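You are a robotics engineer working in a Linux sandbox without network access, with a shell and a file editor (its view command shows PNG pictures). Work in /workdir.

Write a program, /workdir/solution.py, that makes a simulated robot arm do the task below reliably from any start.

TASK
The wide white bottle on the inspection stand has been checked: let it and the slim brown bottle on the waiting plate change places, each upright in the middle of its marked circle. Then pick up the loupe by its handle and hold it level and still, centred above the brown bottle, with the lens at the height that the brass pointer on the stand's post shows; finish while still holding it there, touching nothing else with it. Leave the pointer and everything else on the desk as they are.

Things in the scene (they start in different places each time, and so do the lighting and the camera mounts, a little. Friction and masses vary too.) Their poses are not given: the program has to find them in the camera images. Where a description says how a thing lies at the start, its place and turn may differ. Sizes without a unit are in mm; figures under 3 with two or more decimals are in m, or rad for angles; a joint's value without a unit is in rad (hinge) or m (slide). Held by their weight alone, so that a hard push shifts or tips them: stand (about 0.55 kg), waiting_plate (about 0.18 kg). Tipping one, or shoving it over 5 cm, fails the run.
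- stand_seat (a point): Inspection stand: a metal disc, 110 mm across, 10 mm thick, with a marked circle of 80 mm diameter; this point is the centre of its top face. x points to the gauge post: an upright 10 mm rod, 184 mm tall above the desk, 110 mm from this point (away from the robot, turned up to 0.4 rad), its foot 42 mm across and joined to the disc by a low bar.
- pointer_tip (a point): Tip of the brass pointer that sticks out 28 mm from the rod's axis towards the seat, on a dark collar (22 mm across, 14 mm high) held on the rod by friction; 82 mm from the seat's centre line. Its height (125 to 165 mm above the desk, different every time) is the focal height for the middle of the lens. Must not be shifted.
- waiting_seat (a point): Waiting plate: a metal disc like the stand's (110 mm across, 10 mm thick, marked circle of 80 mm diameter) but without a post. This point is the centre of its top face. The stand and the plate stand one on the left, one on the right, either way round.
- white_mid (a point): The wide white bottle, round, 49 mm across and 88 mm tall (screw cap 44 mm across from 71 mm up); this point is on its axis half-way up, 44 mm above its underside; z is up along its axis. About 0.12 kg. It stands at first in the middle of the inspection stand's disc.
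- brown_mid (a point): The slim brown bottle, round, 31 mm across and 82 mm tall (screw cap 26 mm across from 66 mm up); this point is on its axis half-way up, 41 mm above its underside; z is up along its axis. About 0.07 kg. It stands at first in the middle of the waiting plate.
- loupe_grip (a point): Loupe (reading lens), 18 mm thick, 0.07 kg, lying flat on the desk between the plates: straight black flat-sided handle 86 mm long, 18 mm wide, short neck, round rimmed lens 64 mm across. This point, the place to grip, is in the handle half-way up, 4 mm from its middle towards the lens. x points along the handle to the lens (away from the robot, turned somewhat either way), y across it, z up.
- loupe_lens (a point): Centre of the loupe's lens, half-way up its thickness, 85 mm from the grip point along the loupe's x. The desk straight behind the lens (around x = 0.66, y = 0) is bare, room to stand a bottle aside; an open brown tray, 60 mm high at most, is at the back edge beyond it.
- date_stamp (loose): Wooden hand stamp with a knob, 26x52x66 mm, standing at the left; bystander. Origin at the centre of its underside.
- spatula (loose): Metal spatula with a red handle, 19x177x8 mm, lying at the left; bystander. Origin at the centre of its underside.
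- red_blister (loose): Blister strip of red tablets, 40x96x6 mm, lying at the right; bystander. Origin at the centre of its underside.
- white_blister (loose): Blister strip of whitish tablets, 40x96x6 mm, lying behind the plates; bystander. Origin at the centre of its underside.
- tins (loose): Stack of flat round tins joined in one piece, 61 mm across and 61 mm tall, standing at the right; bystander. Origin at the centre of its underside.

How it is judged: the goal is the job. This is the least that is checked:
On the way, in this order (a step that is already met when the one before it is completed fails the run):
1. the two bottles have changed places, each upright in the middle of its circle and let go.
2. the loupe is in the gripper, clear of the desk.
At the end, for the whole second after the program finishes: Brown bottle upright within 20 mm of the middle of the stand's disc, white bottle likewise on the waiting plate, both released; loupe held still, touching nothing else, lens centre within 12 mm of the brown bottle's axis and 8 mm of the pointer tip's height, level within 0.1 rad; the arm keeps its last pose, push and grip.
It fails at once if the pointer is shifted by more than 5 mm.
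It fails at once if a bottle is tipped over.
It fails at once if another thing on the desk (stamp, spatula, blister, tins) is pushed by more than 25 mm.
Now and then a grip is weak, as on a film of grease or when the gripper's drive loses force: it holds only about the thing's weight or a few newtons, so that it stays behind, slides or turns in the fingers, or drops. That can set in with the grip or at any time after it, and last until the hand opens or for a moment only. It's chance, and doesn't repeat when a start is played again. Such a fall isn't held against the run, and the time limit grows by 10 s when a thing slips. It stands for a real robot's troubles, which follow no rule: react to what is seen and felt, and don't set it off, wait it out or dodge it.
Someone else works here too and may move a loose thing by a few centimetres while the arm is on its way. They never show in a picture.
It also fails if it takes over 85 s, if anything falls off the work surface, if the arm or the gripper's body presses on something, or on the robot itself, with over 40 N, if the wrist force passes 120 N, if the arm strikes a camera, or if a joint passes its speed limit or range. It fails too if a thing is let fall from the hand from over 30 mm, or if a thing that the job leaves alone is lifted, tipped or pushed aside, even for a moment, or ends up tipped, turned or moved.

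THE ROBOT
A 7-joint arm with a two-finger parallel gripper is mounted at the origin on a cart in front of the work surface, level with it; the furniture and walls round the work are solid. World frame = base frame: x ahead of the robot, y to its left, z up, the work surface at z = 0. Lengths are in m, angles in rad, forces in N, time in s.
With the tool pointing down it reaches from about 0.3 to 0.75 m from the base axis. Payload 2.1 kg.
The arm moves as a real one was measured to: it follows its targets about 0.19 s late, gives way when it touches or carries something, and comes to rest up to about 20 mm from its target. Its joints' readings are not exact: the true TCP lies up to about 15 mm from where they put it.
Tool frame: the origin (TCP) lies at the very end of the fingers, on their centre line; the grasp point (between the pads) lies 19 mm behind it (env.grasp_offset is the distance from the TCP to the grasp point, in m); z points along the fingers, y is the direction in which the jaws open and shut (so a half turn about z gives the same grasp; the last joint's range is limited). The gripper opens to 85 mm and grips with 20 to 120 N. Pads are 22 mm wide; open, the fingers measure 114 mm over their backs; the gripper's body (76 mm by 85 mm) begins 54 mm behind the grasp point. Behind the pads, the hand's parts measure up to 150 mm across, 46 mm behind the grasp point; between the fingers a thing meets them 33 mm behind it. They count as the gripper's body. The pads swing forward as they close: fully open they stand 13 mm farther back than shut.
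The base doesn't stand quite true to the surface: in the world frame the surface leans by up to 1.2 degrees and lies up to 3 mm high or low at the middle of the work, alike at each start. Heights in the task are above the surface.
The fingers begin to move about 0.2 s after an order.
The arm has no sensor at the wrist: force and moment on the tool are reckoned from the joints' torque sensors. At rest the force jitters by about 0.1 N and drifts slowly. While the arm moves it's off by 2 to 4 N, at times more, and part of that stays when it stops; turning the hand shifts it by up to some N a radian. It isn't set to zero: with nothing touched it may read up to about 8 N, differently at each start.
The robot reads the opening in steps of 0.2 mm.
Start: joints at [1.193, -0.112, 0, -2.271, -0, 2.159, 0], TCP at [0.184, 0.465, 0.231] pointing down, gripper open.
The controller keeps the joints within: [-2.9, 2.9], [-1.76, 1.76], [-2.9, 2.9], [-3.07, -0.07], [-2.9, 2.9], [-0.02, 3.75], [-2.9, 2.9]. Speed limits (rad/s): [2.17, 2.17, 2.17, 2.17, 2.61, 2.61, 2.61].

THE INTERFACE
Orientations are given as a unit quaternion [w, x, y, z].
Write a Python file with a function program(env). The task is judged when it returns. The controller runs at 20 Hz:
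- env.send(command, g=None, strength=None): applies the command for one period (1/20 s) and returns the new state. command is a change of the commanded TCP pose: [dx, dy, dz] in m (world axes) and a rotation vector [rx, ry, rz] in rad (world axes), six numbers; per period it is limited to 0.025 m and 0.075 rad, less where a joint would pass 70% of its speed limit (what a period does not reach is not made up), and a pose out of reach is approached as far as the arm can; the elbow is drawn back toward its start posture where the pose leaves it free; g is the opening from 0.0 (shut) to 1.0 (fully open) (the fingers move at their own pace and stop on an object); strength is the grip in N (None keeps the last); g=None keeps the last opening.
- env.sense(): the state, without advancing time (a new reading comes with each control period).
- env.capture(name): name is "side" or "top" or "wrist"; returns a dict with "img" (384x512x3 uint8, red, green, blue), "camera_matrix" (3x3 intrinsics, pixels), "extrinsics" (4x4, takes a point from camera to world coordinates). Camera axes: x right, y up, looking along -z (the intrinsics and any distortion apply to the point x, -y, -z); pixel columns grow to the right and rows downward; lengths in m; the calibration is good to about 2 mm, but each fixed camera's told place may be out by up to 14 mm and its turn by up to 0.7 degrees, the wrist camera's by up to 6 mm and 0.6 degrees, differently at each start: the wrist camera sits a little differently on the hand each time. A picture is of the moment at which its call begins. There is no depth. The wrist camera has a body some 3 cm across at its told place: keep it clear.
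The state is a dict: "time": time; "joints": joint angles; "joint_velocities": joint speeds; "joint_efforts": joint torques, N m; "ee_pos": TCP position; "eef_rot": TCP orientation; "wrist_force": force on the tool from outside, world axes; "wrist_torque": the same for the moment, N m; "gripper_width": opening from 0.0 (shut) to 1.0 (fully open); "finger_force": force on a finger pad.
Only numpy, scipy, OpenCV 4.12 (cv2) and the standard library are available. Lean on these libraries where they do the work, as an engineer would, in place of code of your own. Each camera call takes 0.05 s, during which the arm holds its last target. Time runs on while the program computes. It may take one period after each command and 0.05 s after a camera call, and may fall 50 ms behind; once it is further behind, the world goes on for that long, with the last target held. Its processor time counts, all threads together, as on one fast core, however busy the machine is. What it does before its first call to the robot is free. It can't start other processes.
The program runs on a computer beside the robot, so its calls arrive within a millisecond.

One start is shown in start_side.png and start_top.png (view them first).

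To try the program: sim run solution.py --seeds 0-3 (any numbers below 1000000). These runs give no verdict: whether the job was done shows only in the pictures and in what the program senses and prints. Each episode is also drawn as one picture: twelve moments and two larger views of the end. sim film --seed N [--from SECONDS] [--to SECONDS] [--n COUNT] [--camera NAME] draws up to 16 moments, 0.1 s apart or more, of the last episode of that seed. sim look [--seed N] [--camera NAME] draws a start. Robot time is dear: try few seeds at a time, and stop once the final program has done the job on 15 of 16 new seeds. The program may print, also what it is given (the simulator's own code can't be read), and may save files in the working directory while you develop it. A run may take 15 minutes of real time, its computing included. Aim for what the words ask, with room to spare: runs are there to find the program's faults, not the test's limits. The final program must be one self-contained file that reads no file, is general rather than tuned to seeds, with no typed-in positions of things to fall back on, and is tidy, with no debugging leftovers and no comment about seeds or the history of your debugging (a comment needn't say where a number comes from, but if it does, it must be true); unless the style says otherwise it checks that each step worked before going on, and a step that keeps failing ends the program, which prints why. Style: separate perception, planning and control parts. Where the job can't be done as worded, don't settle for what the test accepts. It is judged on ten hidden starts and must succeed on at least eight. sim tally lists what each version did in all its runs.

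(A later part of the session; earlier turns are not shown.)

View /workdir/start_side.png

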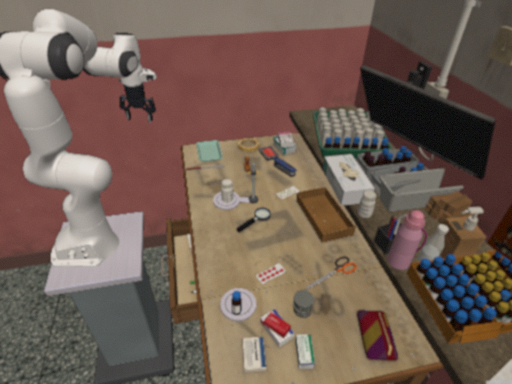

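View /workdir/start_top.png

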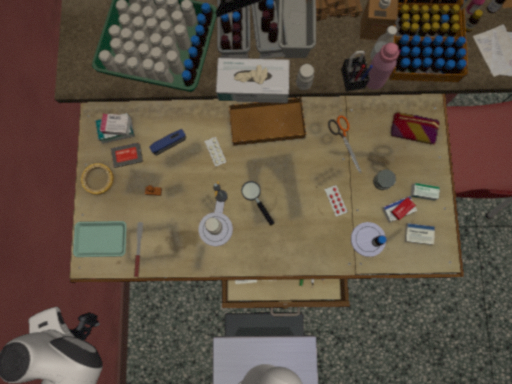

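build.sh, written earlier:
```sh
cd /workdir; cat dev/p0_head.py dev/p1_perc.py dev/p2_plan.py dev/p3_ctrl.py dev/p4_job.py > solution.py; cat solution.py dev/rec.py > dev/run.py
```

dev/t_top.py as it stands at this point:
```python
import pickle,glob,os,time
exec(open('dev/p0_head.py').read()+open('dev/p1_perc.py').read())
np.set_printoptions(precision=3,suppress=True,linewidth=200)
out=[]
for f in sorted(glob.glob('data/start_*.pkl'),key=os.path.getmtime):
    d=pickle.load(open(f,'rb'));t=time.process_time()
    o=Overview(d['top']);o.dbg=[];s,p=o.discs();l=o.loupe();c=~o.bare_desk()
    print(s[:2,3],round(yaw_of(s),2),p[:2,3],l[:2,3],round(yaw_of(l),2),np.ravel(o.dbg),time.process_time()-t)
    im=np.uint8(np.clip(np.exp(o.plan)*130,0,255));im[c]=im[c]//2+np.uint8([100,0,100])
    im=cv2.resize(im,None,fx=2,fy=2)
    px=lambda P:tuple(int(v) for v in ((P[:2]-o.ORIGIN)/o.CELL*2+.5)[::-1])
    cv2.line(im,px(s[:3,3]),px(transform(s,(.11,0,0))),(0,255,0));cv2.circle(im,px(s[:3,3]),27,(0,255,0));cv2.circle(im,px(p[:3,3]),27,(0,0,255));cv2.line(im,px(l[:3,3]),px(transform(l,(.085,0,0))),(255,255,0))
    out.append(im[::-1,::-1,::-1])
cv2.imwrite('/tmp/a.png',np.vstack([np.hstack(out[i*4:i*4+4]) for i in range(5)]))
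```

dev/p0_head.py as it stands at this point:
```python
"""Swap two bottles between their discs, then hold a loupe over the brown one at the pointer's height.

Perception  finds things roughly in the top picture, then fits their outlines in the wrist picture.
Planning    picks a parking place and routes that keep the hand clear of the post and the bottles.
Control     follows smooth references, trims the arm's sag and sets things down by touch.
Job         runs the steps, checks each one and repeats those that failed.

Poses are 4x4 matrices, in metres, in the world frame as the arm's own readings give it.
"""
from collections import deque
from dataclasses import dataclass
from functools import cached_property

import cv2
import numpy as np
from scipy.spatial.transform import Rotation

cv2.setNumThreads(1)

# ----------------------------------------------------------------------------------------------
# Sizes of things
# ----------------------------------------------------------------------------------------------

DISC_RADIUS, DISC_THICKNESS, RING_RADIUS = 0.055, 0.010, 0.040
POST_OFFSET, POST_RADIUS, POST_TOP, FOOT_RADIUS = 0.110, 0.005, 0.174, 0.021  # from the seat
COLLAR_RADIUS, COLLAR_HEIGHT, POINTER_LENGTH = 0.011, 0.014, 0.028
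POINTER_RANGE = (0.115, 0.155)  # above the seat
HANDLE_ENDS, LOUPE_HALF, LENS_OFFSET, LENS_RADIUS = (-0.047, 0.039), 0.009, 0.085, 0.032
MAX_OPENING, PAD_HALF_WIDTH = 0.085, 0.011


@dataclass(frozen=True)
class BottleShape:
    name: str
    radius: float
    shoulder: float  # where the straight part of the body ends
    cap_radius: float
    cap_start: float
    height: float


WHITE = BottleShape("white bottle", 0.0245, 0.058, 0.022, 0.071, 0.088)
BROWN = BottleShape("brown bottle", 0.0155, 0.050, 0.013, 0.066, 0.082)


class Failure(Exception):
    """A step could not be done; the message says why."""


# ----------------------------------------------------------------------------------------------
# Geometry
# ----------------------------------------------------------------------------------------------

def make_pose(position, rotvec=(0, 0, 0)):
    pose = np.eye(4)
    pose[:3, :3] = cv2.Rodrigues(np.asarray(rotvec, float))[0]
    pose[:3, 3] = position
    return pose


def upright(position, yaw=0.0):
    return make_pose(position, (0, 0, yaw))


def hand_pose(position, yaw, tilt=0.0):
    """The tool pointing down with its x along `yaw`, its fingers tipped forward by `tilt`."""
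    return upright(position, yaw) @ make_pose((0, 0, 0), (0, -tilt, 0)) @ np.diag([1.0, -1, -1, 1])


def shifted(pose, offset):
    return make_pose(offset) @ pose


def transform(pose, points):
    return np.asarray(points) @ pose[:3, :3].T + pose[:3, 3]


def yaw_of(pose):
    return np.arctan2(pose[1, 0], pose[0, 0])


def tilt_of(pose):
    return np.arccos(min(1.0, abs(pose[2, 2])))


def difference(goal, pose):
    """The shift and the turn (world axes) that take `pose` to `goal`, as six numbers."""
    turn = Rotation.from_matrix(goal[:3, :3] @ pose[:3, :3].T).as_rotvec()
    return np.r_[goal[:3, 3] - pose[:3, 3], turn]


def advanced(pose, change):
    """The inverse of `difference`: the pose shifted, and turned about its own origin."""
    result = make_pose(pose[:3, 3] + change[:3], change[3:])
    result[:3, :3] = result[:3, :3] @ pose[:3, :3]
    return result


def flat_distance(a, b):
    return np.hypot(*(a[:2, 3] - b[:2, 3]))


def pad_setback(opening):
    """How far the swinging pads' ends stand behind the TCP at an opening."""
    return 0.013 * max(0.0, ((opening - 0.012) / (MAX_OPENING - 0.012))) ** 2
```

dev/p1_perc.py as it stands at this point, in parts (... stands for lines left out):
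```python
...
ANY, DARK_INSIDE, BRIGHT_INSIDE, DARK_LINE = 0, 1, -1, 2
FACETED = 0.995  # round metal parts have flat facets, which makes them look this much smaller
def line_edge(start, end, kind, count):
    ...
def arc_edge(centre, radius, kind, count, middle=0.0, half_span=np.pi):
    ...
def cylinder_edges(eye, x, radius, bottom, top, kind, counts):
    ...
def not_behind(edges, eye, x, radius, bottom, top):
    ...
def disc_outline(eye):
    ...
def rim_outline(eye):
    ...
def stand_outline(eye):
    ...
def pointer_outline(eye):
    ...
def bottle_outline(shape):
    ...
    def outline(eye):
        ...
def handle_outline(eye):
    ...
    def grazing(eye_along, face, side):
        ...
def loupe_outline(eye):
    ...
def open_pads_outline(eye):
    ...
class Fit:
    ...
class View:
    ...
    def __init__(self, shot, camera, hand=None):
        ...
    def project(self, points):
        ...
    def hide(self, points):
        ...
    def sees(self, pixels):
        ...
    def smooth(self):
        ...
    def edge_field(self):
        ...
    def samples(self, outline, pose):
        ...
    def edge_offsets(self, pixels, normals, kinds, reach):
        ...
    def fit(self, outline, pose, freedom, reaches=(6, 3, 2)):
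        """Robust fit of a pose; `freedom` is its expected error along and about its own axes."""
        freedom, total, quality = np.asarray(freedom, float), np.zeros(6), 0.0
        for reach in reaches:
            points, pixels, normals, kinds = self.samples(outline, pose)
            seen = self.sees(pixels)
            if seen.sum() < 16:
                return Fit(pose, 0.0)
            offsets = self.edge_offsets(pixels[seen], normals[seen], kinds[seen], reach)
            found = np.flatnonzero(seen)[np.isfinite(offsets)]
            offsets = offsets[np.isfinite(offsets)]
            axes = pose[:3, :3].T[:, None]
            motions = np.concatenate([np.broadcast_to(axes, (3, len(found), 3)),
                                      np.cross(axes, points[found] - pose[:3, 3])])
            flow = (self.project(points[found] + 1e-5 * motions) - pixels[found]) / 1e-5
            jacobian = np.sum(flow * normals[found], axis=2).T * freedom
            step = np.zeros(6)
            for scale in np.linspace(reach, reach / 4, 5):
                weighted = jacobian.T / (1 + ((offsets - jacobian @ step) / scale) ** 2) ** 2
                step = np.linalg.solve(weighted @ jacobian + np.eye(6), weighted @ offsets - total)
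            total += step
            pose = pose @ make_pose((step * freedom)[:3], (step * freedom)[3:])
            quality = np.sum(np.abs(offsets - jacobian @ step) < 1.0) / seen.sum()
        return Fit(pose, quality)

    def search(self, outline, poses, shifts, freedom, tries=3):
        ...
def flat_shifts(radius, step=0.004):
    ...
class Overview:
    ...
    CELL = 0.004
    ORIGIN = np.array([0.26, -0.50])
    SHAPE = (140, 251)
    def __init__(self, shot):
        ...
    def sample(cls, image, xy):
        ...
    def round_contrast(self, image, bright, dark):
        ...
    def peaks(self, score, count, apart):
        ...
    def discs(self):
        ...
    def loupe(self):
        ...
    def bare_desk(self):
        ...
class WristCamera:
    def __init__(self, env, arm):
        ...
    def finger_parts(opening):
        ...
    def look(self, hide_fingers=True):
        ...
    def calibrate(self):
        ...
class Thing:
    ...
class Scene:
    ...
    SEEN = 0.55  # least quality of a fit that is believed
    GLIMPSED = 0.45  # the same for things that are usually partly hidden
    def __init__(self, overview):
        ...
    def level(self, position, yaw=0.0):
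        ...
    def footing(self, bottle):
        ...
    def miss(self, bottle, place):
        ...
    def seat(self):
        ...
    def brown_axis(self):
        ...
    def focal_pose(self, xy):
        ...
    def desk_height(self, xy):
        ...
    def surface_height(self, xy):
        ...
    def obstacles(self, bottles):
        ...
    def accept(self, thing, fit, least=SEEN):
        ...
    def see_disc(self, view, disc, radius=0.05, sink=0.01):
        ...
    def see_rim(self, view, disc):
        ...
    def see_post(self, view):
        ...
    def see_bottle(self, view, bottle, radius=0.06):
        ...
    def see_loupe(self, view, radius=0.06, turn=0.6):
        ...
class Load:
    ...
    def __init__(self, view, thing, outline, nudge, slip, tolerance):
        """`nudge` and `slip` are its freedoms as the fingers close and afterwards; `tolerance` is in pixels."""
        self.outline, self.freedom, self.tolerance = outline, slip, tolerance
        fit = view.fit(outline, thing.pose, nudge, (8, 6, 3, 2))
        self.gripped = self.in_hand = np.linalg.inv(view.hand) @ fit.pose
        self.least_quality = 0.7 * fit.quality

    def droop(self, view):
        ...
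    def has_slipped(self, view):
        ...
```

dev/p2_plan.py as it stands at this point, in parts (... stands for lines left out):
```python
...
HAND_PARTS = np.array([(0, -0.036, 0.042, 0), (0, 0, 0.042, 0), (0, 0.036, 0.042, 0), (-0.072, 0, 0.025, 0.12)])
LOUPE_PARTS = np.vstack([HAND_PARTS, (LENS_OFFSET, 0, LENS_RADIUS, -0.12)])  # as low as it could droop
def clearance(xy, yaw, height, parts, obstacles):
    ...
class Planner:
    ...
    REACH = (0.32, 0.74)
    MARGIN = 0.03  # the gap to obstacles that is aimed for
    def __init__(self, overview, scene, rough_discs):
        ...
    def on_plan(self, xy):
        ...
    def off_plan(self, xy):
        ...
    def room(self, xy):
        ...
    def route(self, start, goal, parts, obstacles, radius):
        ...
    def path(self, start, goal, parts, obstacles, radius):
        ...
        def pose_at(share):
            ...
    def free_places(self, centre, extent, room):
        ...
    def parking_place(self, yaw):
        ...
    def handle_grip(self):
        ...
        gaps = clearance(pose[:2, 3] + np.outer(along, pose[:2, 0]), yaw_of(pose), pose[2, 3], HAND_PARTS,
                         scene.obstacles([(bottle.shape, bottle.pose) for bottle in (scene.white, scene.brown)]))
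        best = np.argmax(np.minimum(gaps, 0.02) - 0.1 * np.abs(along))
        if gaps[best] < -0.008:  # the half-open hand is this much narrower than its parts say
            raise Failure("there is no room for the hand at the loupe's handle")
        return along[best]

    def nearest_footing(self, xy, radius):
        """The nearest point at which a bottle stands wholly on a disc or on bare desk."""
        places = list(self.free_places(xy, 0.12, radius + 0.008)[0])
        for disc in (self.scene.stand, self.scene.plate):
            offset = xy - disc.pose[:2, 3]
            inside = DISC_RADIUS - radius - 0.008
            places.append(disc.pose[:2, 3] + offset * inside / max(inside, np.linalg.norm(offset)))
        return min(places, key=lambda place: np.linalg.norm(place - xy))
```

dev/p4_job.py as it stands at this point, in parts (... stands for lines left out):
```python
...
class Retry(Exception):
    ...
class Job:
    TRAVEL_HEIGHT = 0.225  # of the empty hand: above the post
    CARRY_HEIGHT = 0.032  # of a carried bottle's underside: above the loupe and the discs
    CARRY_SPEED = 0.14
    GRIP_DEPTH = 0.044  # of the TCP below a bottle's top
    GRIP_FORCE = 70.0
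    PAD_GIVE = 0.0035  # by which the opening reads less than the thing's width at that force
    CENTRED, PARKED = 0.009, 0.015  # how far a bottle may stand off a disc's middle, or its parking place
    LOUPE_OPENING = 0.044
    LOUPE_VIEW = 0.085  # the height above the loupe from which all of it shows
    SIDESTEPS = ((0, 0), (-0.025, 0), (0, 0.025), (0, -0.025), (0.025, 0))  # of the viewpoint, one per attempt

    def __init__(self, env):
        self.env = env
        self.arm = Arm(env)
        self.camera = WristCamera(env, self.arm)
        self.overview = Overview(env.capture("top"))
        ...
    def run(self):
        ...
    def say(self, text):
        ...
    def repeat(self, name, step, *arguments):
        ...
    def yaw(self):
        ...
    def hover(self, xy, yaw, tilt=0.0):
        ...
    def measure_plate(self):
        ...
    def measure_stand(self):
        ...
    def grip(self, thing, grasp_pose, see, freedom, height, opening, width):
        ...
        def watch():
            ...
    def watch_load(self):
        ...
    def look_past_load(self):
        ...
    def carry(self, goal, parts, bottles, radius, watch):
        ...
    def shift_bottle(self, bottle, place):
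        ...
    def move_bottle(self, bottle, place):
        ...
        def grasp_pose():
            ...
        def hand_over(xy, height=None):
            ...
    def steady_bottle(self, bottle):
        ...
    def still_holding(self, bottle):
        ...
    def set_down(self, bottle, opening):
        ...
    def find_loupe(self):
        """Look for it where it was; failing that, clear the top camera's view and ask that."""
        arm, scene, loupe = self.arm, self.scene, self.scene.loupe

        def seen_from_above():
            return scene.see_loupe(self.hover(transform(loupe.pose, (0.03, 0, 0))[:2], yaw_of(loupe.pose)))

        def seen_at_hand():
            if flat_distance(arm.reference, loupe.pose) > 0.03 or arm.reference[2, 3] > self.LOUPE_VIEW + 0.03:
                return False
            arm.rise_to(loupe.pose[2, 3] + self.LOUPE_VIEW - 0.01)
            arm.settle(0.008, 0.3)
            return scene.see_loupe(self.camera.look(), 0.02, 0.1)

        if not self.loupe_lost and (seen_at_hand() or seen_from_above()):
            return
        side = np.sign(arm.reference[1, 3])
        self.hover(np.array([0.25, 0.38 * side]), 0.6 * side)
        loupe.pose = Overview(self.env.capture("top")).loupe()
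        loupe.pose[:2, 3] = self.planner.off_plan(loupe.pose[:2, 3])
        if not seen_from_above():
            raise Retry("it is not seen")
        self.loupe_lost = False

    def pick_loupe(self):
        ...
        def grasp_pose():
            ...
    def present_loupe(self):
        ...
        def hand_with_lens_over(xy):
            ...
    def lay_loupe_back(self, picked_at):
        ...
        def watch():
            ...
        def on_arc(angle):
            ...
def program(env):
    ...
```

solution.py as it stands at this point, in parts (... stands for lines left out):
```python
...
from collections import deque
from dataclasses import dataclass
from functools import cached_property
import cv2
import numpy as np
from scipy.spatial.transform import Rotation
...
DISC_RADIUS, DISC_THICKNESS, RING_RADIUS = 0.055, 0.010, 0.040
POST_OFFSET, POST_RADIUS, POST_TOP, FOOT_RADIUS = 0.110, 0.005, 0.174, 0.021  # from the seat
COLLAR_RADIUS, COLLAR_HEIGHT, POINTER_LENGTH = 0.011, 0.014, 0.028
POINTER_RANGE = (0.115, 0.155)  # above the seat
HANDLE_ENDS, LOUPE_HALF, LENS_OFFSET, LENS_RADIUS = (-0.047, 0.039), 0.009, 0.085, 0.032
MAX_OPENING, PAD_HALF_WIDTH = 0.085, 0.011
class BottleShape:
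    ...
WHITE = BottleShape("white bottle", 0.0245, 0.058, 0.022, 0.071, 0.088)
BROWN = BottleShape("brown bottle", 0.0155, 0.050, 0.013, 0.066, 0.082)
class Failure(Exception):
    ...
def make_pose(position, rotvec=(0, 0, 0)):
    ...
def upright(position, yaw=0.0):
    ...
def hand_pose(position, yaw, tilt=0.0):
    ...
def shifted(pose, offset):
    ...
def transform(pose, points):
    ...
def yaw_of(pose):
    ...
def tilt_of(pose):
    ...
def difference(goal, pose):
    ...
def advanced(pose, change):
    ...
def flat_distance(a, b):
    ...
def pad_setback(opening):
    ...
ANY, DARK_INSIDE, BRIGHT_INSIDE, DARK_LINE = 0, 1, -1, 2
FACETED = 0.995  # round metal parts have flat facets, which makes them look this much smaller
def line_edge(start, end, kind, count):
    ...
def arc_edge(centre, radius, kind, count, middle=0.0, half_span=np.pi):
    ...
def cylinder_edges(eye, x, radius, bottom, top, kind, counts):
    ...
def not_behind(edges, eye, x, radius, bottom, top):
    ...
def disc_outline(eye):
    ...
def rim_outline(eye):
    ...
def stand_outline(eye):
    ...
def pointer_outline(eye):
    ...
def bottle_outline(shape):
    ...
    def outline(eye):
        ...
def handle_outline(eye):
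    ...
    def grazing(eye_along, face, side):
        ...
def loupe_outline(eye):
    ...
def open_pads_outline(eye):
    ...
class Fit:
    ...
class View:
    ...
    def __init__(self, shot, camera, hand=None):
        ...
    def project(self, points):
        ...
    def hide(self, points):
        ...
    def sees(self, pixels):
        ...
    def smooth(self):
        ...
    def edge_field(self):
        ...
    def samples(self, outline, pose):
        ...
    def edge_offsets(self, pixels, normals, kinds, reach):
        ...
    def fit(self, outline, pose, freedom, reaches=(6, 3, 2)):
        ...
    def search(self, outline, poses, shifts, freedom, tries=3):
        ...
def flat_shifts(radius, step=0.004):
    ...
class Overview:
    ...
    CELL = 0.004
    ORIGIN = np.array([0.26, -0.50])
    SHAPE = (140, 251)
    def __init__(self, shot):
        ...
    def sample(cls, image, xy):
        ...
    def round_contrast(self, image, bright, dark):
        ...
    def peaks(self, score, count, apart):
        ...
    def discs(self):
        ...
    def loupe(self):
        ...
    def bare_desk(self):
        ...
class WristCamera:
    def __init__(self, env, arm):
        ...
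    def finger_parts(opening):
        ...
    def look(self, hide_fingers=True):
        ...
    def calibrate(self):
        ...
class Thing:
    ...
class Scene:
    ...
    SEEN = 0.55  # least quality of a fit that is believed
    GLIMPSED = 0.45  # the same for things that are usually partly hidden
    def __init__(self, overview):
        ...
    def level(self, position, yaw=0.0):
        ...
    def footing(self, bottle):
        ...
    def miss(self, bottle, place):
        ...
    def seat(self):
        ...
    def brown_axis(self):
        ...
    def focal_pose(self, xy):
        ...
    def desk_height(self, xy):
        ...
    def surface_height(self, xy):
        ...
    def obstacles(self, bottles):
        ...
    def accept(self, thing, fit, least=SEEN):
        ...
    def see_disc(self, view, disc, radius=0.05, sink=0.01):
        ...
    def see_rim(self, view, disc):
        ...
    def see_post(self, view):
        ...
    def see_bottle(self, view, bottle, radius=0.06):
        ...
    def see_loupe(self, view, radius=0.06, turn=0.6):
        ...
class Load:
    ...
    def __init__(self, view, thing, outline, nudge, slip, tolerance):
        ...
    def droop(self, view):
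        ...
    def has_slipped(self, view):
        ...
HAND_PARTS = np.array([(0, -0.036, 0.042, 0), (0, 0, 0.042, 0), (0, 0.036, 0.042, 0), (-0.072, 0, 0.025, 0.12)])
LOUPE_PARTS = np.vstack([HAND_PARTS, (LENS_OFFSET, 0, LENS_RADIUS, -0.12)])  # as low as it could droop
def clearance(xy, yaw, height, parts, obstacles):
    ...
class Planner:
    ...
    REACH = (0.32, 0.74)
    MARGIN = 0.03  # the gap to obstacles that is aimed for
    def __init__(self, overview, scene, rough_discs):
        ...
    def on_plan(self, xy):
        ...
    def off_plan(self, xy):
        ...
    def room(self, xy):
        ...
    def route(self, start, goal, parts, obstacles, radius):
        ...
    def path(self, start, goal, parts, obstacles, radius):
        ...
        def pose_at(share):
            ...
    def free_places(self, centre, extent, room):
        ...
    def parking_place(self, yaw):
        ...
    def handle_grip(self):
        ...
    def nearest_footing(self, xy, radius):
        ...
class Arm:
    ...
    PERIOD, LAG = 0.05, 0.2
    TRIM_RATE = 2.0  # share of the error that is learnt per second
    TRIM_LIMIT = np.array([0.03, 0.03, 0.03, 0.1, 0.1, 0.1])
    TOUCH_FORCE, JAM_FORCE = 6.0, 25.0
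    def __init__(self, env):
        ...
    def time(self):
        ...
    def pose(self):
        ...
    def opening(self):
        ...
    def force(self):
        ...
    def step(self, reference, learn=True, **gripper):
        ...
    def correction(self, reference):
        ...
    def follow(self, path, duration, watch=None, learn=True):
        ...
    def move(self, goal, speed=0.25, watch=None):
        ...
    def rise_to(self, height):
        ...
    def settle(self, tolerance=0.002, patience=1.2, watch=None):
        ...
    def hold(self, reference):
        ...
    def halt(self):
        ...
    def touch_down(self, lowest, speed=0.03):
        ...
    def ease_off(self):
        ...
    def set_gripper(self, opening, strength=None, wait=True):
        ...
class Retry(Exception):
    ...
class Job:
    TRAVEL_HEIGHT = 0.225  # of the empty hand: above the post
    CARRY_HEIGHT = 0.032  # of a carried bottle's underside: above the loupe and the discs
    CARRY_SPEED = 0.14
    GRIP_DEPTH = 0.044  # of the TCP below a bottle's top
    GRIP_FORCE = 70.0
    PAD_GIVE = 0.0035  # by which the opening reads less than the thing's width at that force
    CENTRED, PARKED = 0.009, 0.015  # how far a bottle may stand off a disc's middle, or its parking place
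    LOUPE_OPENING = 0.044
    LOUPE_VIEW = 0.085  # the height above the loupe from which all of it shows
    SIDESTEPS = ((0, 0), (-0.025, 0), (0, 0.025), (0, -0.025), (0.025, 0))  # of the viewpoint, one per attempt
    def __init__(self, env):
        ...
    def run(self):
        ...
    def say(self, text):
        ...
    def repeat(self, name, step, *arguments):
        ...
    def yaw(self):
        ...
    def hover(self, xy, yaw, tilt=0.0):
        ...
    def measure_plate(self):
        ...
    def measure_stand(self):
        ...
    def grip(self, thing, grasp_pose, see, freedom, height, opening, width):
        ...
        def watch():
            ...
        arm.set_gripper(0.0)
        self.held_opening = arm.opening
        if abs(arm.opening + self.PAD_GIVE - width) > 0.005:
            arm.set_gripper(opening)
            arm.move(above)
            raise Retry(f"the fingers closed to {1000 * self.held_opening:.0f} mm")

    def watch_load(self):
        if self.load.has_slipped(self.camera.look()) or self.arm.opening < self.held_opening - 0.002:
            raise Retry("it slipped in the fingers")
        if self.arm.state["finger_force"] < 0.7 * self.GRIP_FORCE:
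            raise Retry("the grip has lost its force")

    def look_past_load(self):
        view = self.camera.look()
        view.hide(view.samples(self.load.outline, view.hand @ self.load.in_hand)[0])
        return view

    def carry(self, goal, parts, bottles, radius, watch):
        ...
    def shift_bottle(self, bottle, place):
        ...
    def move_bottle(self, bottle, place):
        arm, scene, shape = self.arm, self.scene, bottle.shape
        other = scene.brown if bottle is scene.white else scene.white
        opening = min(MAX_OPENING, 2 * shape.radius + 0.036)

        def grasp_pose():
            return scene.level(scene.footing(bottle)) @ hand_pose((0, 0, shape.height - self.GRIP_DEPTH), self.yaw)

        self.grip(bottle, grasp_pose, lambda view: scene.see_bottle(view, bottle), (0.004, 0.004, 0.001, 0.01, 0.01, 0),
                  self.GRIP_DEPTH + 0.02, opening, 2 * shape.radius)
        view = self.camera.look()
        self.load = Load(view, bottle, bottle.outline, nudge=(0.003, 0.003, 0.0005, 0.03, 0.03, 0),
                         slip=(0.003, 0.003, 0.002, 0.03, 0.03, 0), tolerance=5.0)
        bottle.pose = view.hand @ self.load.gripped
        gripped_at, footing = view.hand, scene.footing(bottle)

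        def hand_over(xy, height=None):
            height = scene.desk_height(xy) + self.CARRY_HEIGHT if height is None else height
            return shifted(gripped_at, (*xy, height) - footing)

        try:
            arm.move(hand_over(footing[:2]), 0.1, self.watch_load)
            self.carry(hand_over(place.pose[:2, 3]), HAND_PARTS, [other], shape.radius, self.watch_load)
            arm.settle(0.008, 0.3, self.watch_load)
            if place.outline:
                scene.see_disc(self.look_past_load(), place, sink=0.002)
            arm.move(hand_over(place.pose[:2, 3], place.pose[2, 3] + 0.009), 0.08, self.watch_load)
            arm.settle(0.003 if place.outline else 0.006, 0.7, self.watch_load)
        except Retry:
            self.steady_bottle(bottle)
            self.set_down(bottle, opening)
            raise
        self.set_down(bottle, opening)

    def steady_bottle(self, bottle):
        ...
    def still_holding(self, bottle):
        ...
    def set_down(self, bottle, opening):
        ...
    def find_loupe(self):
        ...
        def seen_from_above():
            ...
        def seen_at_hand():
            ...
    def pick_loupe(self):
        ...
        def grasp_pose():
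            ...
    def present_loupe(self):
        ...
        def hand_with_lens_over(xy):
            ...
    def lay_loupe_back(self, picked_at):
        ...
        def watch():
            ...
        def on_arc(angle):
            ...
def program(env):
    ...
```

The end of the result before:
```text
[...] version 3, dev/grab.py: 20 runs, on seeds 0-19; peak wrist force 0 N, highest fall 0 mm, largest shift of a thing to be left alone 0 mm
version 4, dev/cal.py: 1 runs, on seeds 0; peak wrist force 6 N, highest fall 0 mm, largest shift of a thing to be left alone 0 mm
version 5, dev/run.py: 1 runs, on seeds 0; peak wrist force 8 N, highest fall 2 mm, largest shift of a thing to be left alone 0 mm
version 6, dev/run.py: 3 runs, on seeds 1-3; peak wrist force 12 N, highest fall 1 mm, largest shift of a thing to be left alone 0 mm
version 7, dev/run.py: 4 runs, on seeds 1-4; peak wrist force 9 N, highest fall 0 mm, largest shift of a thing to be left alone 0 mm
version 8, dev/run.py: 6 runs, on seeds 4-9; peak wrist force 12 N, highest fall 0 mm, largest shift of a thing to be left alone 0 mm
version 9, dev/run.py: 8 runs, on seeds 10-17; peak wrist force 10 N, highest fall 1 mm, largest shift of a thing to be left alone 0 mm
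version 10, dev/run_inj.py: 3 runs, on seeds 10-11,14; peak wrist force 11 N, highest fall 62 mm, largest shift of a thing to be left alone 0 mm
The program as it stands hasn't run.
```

```bash
cd /workdir && sed -n 325,372p solution.py; cat dev/ed.py; python3 - <<'E'
import re,ast
s=open('solution.py').read()
t=ast.parse(s)
names=set()
for n in ast.walk(t):
    if isinstance(n,(ast.FunctionDef,ast.ClassDef)): names.add(n.name)
    if isinstance(n,ast.Name) and isinstance(n.ctx,ast.Store) and n.id.isupper(): names.add(n.id)
    if isinstance(n,ast.Attribute) and isinstance(n.ctx,ast.Store): names.add(n.attr)
for n in names:
    if len(re.findall(r'\b'+n+r'\b',s))<2: print('unused',n)
E
```

```text
                step = np.linalg.solve(weighted @ jacobian + np.eye(6), weighted @ offsets - total)
            total += step
            pose = pose @ make_pose((step * freedom)[:3], (step * freedom)[3:])
            quality = np.sum(np.abs(offsets - jacobian @ step) < 1.0) / seen.sum()
        return Fit(pose, quality)

    def search(self, outline, poses, shifts, freedom, tries=3):
        """Score every pose at every shift, fit from the few best places and return the best fit."""
        scores = []
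        for pose in poses:
            points, _, normals, _ = (a[::2] for a in self.samples(outline, pose))
            field = cv2.remap(self.edge_field, np.float32(self.project(points + shifts[:, None])),
                              None, cv2.INTER_NEAREST)
            nx, ny = normals.T
            scores.append(field[..., 0] @ (nx * nx - ny * ny) + field[..., 1] @ (2 * nx * ny))
        which, scores = np.argmax(scores, axis=0), np.max(scores, axis=0)
        fits = []
        for _ in range(tries):
            best = np.argmax(scores)
            fits.append(self.fit(outline, shifted(poses[which[best]], shifts[best]), freedom, (6, 4, 3, 2)))
            scores[np.linalg.norm(shifts - shifts[best], axis=1) < 0.007] = -np.inf
        return max(fits, key=lambda fit: fit.quality)


def flat_shifts(radius, step=0.004):
    x, y = np.meshgrid(*2 * [np.arange(-radius, radius + step / 2, step)])
    return np.c_[x.ravel(), y.ravel(), np.zeros(x.size)][np.hypot(x, y).ravel() <= radius]


# ----------------------------------------------------------------------------------------------
# Perception: the top camera's overview
# ----------------------------------------------------------------------------------------------

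class Overview:
    """The top picture resampled to a plan of the desk within the arm's reach (rows x, columns y)."""

    CELL = 0.004
    ORIGIN = np.array([0.26, -0.50])
    SHAPE = (140, 251)

    def __init__(self, shot):
        view = View(shot, shot["extrinsics"])
        self.xy = self.ORIGIN + self.CELL * np.indices(self.SHAPE).transpose(1, 2, 0)
        pixels = view.project(np.dstack([self.xy, np.full(self.SHAPE, DISC_THICKNESS)]))
        plan = np.log(cv2.remap(np.float32(view.image), np.float32(pixels), None, cv2.INTER_LINEAR) + 10)
        self.plan = plan - np.median(plan, axis=(0, 1))
        self.red, self.green, self.blue = cv2.split(self.plan)
        self.grey = self.plan.mean(axis=2)
def sub(s,a,b):
    assert s.count(a)==1,(s.count(a),a); return s.replace(a,b)
def between(s,a,b,new):
    i=s.index(a);j=s.index(b,i);return s[:i]+new+s[j:]
unused program
unused PAD_HALF_WIDTH
```

```bash
cd /workdir/dev && python3 - <<'E'
from ed import *
s=open('p0_head.py').read()
s=sub(s,"MAX_OPENING, PAD_HALF_WIDTH = 0.085, 0.011","MAX_OPENING = 0.085")
open('p0_head.py','w').write(s)
s=open('p1_perc.py').read()
s=sub(s,"self.least_quality = 0.7 * fit.quality","self.least_quality = max(0.7 * fit.quality, 0.2)")
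s=sub(s,'''"""Robust fit of a pose; `freedom` is its expected error along and about its own axes."""''',
'''"""Robust fit of a pose, in rounds that look for edges `reaches` pixels either side of the outline.

        `freedom` is the pose's expected error along, then about, its own x, y and z; zero holds an axis fixed.
        """''')
open('p1_perc.py','w').write(s)
s=open('p2_plan.py').read()
s=sub(s,"def nearest_footing","def nearest_standing_place")
open('p2_plan.py','w').write(s)
s=open('p4_job.py').read()
s=sub(s,"nearest_footing","nearest_standing_place")
s=sub(s,"    SIDESTEPS =","    ASIDE, ASIDE_YAW = (0.25, 0.38), 0.6  # of the hand, to the left or mirrored: out of the top camera's way\n    SIDESTEPS =")
s=sub(s,"self.hover(np.array([0.25, 0.38 * side]), 0.6 * side)","self.hover(np.multiply(self.ASIDE, (1, side)), self.ASIDE_YAW * side)")
open('p4_job.py','w').write(s)
E
cd .. && sh dev/build.sh && sim run dev/run.py --seeds 20-23 | grep -v drawn
```

```text
seed 20: ran (74.08 s, 0.92 s of it while the program computed)
  peaks (forces smoothed over 0.04 s; joint_speed as a share of its limit): {'wrist_N': 8.78, 'joint_speed': 0.5}; upsets: ['loupe was moved 26 mm at 2.9 s']
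  printed:
      4.5 s  the pointer is 126.3 mm above the desk
     15.3 s  the white bottle stands on the parking place, 4.4 mm from the middle
     29.7 s  the brown bottle stands on the stand, 5.4 mm from the middle
     42.5 s  the white bottle stands on the waiting plate, 4.3 mm from the middle
     58.3 s  holding the loupe over the brown bottle: the bottle is not where it was left
     61.0 s  the brown bottle stands on the stand, 4.3 mm from the middle
     72.5 s  done: by the wrist camera the lens is 0.9 mm off the bottle's axis, +0.2 mm off the pointer's height and tilted 0.006 rad
    rec 23854
seed 21: ran (62.66 s, 0.81 s of it while the program computed)
  peaks (forces smoothed over 0.04 s; joint_speed as a share of its limit): {'wrist_N': 8.22, 'joint_speed': 0.54}
  printed:
      4.9 s  the pointer is 133.3 mm above the desk
     16.4 s  the white bottle stands on the parking place, 5.1 mm from the middle
     30.0 s  the brown bottle stands on the stand, 4.6 mm from the middle
     41.9 s  the white bottle stands on the waiting plate, 0.7 mm from the middle
     50.3 s  holding the loupe over the brown bottle: the grip has lost its force
     61.0 s  done: by the wrist camera the lens is 1.2 mm off the bottle's axis, +0.1 mm off the pointer's height and tilted 0.003 rad
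    rec 54530
seed 22: ran (55.98 s, 1.03 s of it while the program computed)
  peaks (forces smoothed over 0.04 s; joint_speed as a share of its limit): {'wrist_N': 11.37, 'joint_speed': 0.56}
  printed:
      3.9 s  the pointer is 130.0 mm above the desk
     15.7 s  the white bottle stands on the parking place, 2.8 mm from the middle
     29.2 s  the brown bottle stands on the stand, 3.2 mm from the middle
     40.8 s  the white bottle stands on the waiting plate, 2.5 mm from the middle
     54.0 s  done: by the wrist camera the lens is 0.8 mm off the bottle's axis, +1.3 mm off the pointer's height and tilted 0.007 rad
    rec 29338
seed 23: ran (55.9 s, 0.7 s of it while the program computed)
  peaks (forces smoothed over 0.04 s; joint_speed as a share of its limit): {'wrist_N': 8.87, 'joint_speed': 0.51}; upsets: ['loupe was moved 27 mm at 2.6 s']
  printed:
      5.2 s  the pointer is 153.1 mm above the desk
     18.0 s  the white bottle stands on the parking place, 4.8 mm from the middle
     30.2 s  moving the brown bottle to the stand: it slipped in the fingers
     31.0 s  the brown bottle stands on the stand, 1.7 mm from the middle
     41.2 s  moving the white bottle to the waiting plate: the grip has lost its force
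     42.0 s  the white bottle stands on the waiting plate, 1.9 mm from the middle
     54.3 s  done: by the wrist camera the lens is 1.6 mm off the bottle's axis, +1.1 mm off the pointer's height and tilted 0.007 rad
    rec 90524
4 run
```

```bash
cd /workdir && python3 dev/valid.py 23854 54530 29338 90524; cat dev/lib.py; cat dev/summ.py; python3 dev/summ.py 23854 90524; diff solution.py dev/run.py
```

```text
23854 side lens-want [ 2.7 -0.   1.1] q1.00 (collar [-0.4  0.   0.5]) top lens-want [5.5 2.9 0. ] q0.72 (collar [1.2 0.7 0. ]) 
54530 side lens-want [1.3 0.  3.5] q1.00 (collar [-1.8  0.  -2.4]) top lens-want [1.1 3.1 0. ] q0.61 (collar [ 0.  -2.5  0. ]) 
29338 side lens-want [0.6 0.  3.1] q1.00 (collar [ 2.6 -0.  -1.5]) top lens-want [0.9 3.8 0. ] q0.64 (collar [-2.3 -0.9  0. ]) 
90524 side lens-want [2.6 0.  2.4] q0.83 (collar [ 1.3  0.  -0.4]) top lens-want [2.2 0.6 0. ] q0.60 (collar [ 0.5 -2.5  0. ]) 
import pickle,glob,os,time,sys
exec(open('solution.py').read()+open('dev/draw.py').read())
np.set_printoptions(precision=1,suppress=True,linewidth=220)
OL={'white bottle':bottle_outline(WHITE),'brown bottle':bottle_outline(BROWN)}
def ol(n): return OL.get(n) or globals()[n]
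def load(k): return pickle.load(open(f'data/rec_{k}.pkl','rb'))
def view(r):
    v=View(dict(img=np.ascontiguousarray(cv2.imdecode(r['img'],1)[...,::-1]),camera_matrix=r['K']),r['camera'],r['hand']);v.hidden=cv2.imdecode(r['hidden'],0);return v
def rv(p): return Rotation.from_matrix(p[:3,:3]).as_rotvec()
def tile(r,scale=2,crop=True):
    v=view(r);im=draw(v,[(ol(n),p) for n,p,q in r['fits']],scale)
    cs,_=cv2.findContours(cv2.resize(v.hidden,None,fx=scale,fy=scale,interpolation=0),0,1);cv2.drawContours(im,cs,-1,(255,128,0))
    if crop: im=im[int(60*scale):,int(130*scale):int(410*scale)].copy()
    cv2.putText(im,'%.2f %s '%(r['t'],r['by'])+' '.join('%.2f'%f[2] for f in r['fits']),(5,20),0,.6,(0,255,255),2);return im
def sheet(I,n=4,fn='/tmp/a.png'):
    I=I+[I[0]*0]*(-len(I)%n);cv2.imwrite(fn,np.vstack([np.hstack(I[i:i+n]) for i in range(0,len(I),n)]))
def at(R,t): return min(R['views'],key=lambda r:abs(r['t']-t))
def listing(R,t0=0,t1=999,skip=()):
    for r in R['views']:
        if t0<=r['t']<=t1 and r['by'] not in skip: print('%.2f'%r['t'],r['by'],r['hand'][:3,3]*1e3,*[f"{n[:6]} {p[:3,3]*1e3} {q:.2f}" for n,p,q in r['fits']])
def steps(R,t0,t1,k=1):
    for ref,s,trim in R['steps'][::k]:
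        if t0<=s['time']<=t1:
            T=make_pose(s['ee_pos'],Rotation.from_quat(s['eef_rot'],scalar_first=True).as_rotvec())
            print('%.2f'%s['time'],s['ee_pos']*1e3,difference(T,ref)*1e3,trim[:3]*1e3,s['wrist_force'],'%.1f %.1f'%(s['gripper_width']*85,s['finger_force']))
exec(open('dev/lib.py').read())
np.set_printoptions(precision=2)
for k in sys.argv[1:]:
    R=load(k);Q={}
    for r in R['views']:
        best={}
        for n,p,q in r['fits']: best[n]=max(best.get(n,0),q)
        for n,q in best.items(): Q.setdefault((r['by'][:7],n[:5]),[]).append(q)
    print(k,' '.join(f'{a}/{b}:{min(v):.2f}' for (a,b),v in Q.items() if min(v)<.8))
23854 hover/disc_:0.78 grip/disc_:0.72 watch/white:0.73 move_bo/white:0.74 watch_l/white:0.72 watch_l/brown:0.74 shift_b/disc_:0.73 look_pa/brown:0.50
90524 hover/disc_:0.80 hover/point:0.71 grip/disc_:0.68 watch_l/brown:0.77 shift_b/disc_:0.60
1236a1237,1271
> 
> 
> import pickle, traceback, time as _time
> _program = program
> def program(env):
>     rec = dict(steps=[], views=[], extra={}); 
>     _step, _look, _fit, _search, _init = Arm.step, WristCamera.look, View.fit, View.search, Job.__init__
>     def step(self, *a, **k):
>         _step(self, *a, **k); rec['steps'].append((self.reference, self.state, self.trim.copy()))
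>     def look(self, *a, **k):
>         v = _look(self, *a, **k); v.fits = []; v.depth = 0
>         import sys
>         rec['views'].append(dict(t=env.sense()['time'], by=sys._getframe(1).f_code.co_name, img=cv2.imencode('.jpg',v.image[...,::-1],[1,90])[1], K=v.intrinsics, camera=v.camera, hand=v.hand, hidden=cv2.imencode('.png',v.hidden)[1], fits=v.fits, w=self.arm.opening)); return v
>     def name(o): return o.__name__ if not o.__closure__ else o.__closure__[0].cell_contents.name
>     def fit(self, o, *a, **k):
>         f = _fit(self, o, *a, **k)
>         if getattr(self, 'depth', 1) == 0: self.fits.append((name(o), f.pose, f.quality))
>         return f
>     def search(self, o, *a, **k):
>         self.depth = 1; f = _search(self, o, *a, **k); self.depth = 0
>         self.fits.append((name(o), f.pose, f.quality)); return f
>     def init(self, e):
>         rec['job'] = self; rec['extra']['side0'] = e.capture('side'); rec['extra']['top0'] = e.capture('top'); _init(self, e)
>     Arm.step, WristCamera.look, View.fit, View.search, Job.__init__ = step, look, fit, search, init
>     try:
>         _program(env)
>     except Exception:
>         print(traceback.format_exc())
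>     job = rec.pop('job')
>     rec['extra']['side'] = [env.capture('side') for _ in range(4)]; rec['extra']['top'] = env.capture('top'); rec['extra']['end'] = env.sense()
>     sc = job.scene
>     rec['scene'] = dict(stand=sc.stand.pose, plate=sc.plate.pose, brown=sc.brown.pose, white=sc.white.pose, h=sc.pointer_height, load=job.load and job.load.in_hand, mount=job.camera.mount)
>     key = '%05d' % (int(rec['extra']['top0']['extrinsics'][0, 3] * 1e7) % 100000)
>     print('rec', key)
>     pickle.dump(rec, open('data/rec_%s.pkl' % key, 'wb'))
```

```bash
cd /workdir && python3 - <<'E'
exec(open('dev/lib.py').read())
R=load(23854)
listing(R,26,75,skip=('watch_load','watch'))
I=[tile(r,2,False) for r in R['views'] if r['by']=='look_past_load' and r['t']>45]
sheet(I,2)
R=load(90524); listing(R,27,31)
steps(R,27.5,30.3,2)
E
```

View /tmp/a.png

```text
26.45 look_past_load [ 496.3 -288.6   75.7] disc_o [ 506.1 -287.6   16.2] 0.93
29.75 shift_bottle [ 509.8 -288.9  120.5] disc_o [ 506.4 -289.3   16.5] 0.81 brown  [ 511.8 -287.6   16.1] 0.92
31.45 hover [ 556.7 -154.2  230.7] white  [ 564.  -165.1    8.2] 0.91
32.93 grip [ 564.2 -165.9  112.7] white  [ 561.6 -162.5    7.1] 0.88 white  [ 561.7 -162.4    6.2] 0.94
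35.53 move_bottle [ 561.4 -160.8   52.2] white  [ 562.9 -161.9    7.2] 0.99
39.38 look_past_load [496.  172.1  83. ] disc_o [500.5 172.6  18.5] 0.91
42.53 shift_bottle [506.5 176.2 131.5] disc_o [501.6 171.7  18.3] 0.73 white  [506.4 172.3  17.6] 0.83 white  [506.5 172.5  17. ] 0.87 white  [506.3 171.9  17.6] 0.67 white  [506.2 172.3  17.3] 0.65 white  [506.5 172.2  17.2] 0.85 white  [506.5 172.5  17. ] 0.87 white  [506.4 172.2  17. ] 0.86 white  [506.5 172.3  16.8] 0.87 white  [506.6 172.4  17. ] 0.88
44.38 hover [587.8 -12.7 230.7] loupe_ [560.   12.2  17. ] 1.00
45.88 grip [557.9  12.6  94.9] loupe_ [558.4  17.   16.7] 1.00
48.58 pick_loupe [558.7  19.6  11. ] handle [558.3  19.8  16.7] 1.00
52.33 look_past_load [ 432.2 -198.4  126.2] disc_o [ 512.1 -286.4   16.5] 1.00 brown  [ 486.7 -294.4   16.5] 0.43 brown  [ 486.5 -293.6   16.5] 0.43 brown  [ 486.7 -295.4   16.5] 0.42 brown  [ 486.4 -294.9   16.5] 0.49 brown  [ 486.9 -294.3   16.4] 0.45 brown  [ 485.7 -291.3   16.4] 0.41 brown  [ 487.4 -296.9   16.5] 0.36 brown  [ 486.4 -294.3   16.3] 0.50 brown  [ 489.  -295.5   16.6] 0.42
52.78 lay_loupe_back [ 429.9 -199.8  122.7] handle [ 429.5 -199.5  128.4] 1.00
55.48 lay_loupe_back [547.6  17.6 155.5] handle [547.1  17.8 161.4] 1.00
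60.92 hover [ 475.5 -287.9  233.3] disc_o [ 507.5 -291.5   16.9] 0.89 brown  [ 510.6 -290.    16.7] 0.98
61.08 shift_bottle [ 477.3 -288.3  231.2] disc_o [ 507.4 -291.5   17.3] 0.90 brown  [ 510.4 -290.1   17. ] 0.99
62.62 hover [552.9  25.3 235.9] loupe_ [562.1  14.7  17.7] 1.00
63.83 grip [562.1  14.6  93.7] loupe_ [558.6  17.7  16.6] 1.00
66.53 pick_loupe [559.1  18.9  11. ] handle [558.3  19.2  16.5] 0.82
70.28 look_past_load [ 433.3 -194.   126.9] disc_o [ 512.2 -286.5   16.7] 1.00 brown  [ 515.4 -284.4   16.7] 0.95
71.83 look_past_load [ 427.2 -283.5  123.9] rim_ou [ 507.5 -287.    16.2] 0.98
27.02 watch_load [519.6 110.3  84.4] brown  [519.6 109.4  45. ] 0.94
27.12 watch_load [522.8 123.9  86.4] brown  [523.1 123.1  47.1] 0.94
27.22 watch_load [526.9 136.3  87. ] brown  [527.4 135.6  47.9] 0.92
27.32 watch_load [531.5 147.3  86.1] brown  [532.2 146.8  46.8] 0.95
27.42 watch_load [535.6 156.7  84. ] brown  [536.3 156.3  44.8] 0.94
27.52 watch_load [538.9 164.4  81.7] brown  [539.3 164.1  42.5] 0.95
27.62 watch_load [541.7 170.7  79.7] brown  [541.8 170.3  40.7] 0.95
27.72 watch_load [544.  175.4  78.3] brown  [544.  175.1  39.1] 0.95
27.82 watch_load [545.7 178.6  77.5] brown  [545.5 178.2  38.2] 0.94
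27.92 watch_load [546.7 180.1  77.1] brown  [546.4 179.7  37.9] 0.94
28.02 watch_load [547.5 180.4  77.3] brown  [547.1 179.9  38.1] 0.94
28.12 watch_load [549.1 180.   78. ] brown  [548.9 180.9  38.2] 0.92
28.17 look_past_load [550.1 179.8  78.5] disc_o [557.6 179.9  18.6] 0.84
28.27 watch_load [552.3 179.3  79.4] brown  [552.1 179.9  38. ] 0.77
30.27 shift_bottle [553.5 180.   62.1] disc_o [557.1 179.9  19.2] 0.66 brown  [554.8 178.9  17.8] 0.89 brown  [555.  178.9  17. ] 0.90 brown  [554.8 178.7  17.9] 0.52 brown  [555.  178.9  17. ] 0.90 brown  [554.8 178.9  17.7] 0.84 brown  [557.4 178.4  17.4] 0.77 brown  [557.3 177.8  17.3] 0.83 brown  [555.  178.8  17. ] 0.90 brown  [557.4 178.1  17.6] 0.78
27.57 [541.7 170.7  79.7] [-15.4  -7.6  -0.2   7.3 -16.3   1.5] [-8.8  0.8 -0. ] [-11.6  -4.4  -2. ] 27.3 68.9
27.77 [545.7 178.6  77.4] [-11.7  -0.5  -2.4   6.8  -5.6   1.8] [-6.5  0.8  0.8] [-8.1 -5.2 -0.6] 27.3 68.9
27.97 [547.5 180.4  77.2] [-9.9  1.3 -2.6  5.   0.3  2. ] [-2.3  0.3  1.9] [-8.7 -5.  -2.4] 27.3 68.9
28.22 [552.2 179.4  79.3] [-5.1  0.3 -0.1  1.4  1.  -1.2] [0.4 0.  2.2] [-6.4 -4.8 -1.1] 26.4 68.9
28.37 [554.5 179.1  79.6] [ 1.4 -0.1  0.1 -0.7 -0.3 -0.7] [0.4 0.  2.2] [-7.  -3.7 -1.4] 26.3 68.9
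28.47 [554.6 179.   79.3] [ 1.5 -0.3 -0.3 -1.8 -0.1 -0.5] [0.4 0.  2.2] [-8.4 -5.  -1.1] 26.3 68.9
28.57 [554.5 179.   79.1] [ 1.4 -0.3 -0.5 -3.4 -0.3  0.1] [0.4 0.  2.2] [-8.2 -3.7 -1.8] 26.3 68.9
28.67 [554.4 178.9  78.9] [ 1.3 -0.3  2.4 -5.2 -0.5  1. ] [0.1 0.1 2.2] [-9.6 -4.2 -1.7] 26.3 68.9
28.77 [554.2 178.7  78.4] [ 1.1 -0.6  4.9 -7.2 -0.3  1.5] [-0.2  0.2  2.2] [-9.1 -4.3 -1.5] 26.3 68.9
28.87 [553.7 178.2  76.8] [ 0.6 -1.1  6.2 -9.5  1.9  1.6] [-0.3  0.4  2.2] [-9.  -3.2 -0.3] 26.3 68.9
28.97 [552.7 177.6  74.2] [ -0.4  -1.7   6.7 -12.    5.7   1.6] [-0.3  0.7  2.2] [-9.4 -2.7 -2.4] 26.3 68.9
29.07 [551.5 176.9  71.2] [ -1.6  -2.4   6.6 -14.5  10.4   1.5] [-0.   1.1  2.2] [-6.7 -4.3 -0.4] 26.3 68.9
29.17 [550.2 176.2  68.2] [ -2.9  -3.1   6.6 -17.   15.2   1.6] [0.5 1.7 2.2] [-6.7 -3.2 -1.9] 26.3 68.9
29.27 [549.7 175.8  65.4] [ -3.4  -3.4   6.8 -18.1  17.5   1.2] [1.2 2.4 2.2] [-7.8 -2.7  1.3] 26.3 68.9
29.37 [550.2 176.4  62.8] [ -2.9  -2.9   7.2 -16.1  15.7  -0.2] [1.8 3.  2.2] [-9.4 -3.6  1.2] 26.3 68.9
29.47 [552.  176.8  62.3] [ -1.1  -2.5   9.7 -13.2  10.3  -2.7] [2.1 3.5 2.2] [-9.4 -5.2  1.9] 26.3 69.3
29.57 [553.2 177.4  62.2] [  0.1  -1.9  12.7 -10.6   6.2  -4.9] [2.1 3.9 2.2] [-9.7 -4.8  5.4] 26.3 69.5
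29.67 [554.1 178.   62.3] [ 1.  -1.2  1.1 -8.4  2.7 -6.6] [2.1 3.9 2.2] [-8.9 -6.3  3. ] 26.3 69.4
29.77 [554.1 178.5  62.4] [ 1.  -0.7  1.2 -6.5  3.  -9.3] [2.1 3.9 2.2] [-7.8 -5.1  1.9] 26.3 69.3
29.87 [554.  178.8  62.3] [  0.9  -0.4   1.   -5.6   3.6 -11.3] [2.1 3.9 2.2] [-8.6 -4.3 -0.3] 32.2 0.0
29.97 [553.8 179.3  62.2] [  0.7   0.1   1.   -5.1   3.8 -12.5] [2.1 3.9 2.2] [-11.   -3.9  -0.2] 46.8 0.0
30.07 [553.6 179.8  62.2] [  0.5   0.5   1.   -5.    4.1 -13.1] [2.1 3.9 2.2] [-10.5  -4.7  -0.5] 61.5 0.0
30.17 [553.5 180.   62.1] [  0.4   0.8   0.9  -5.    4.1 -13.9] [2.1 3.9 2.2] [-9.8 -4.5 -0.1] 66.9 0.0
```

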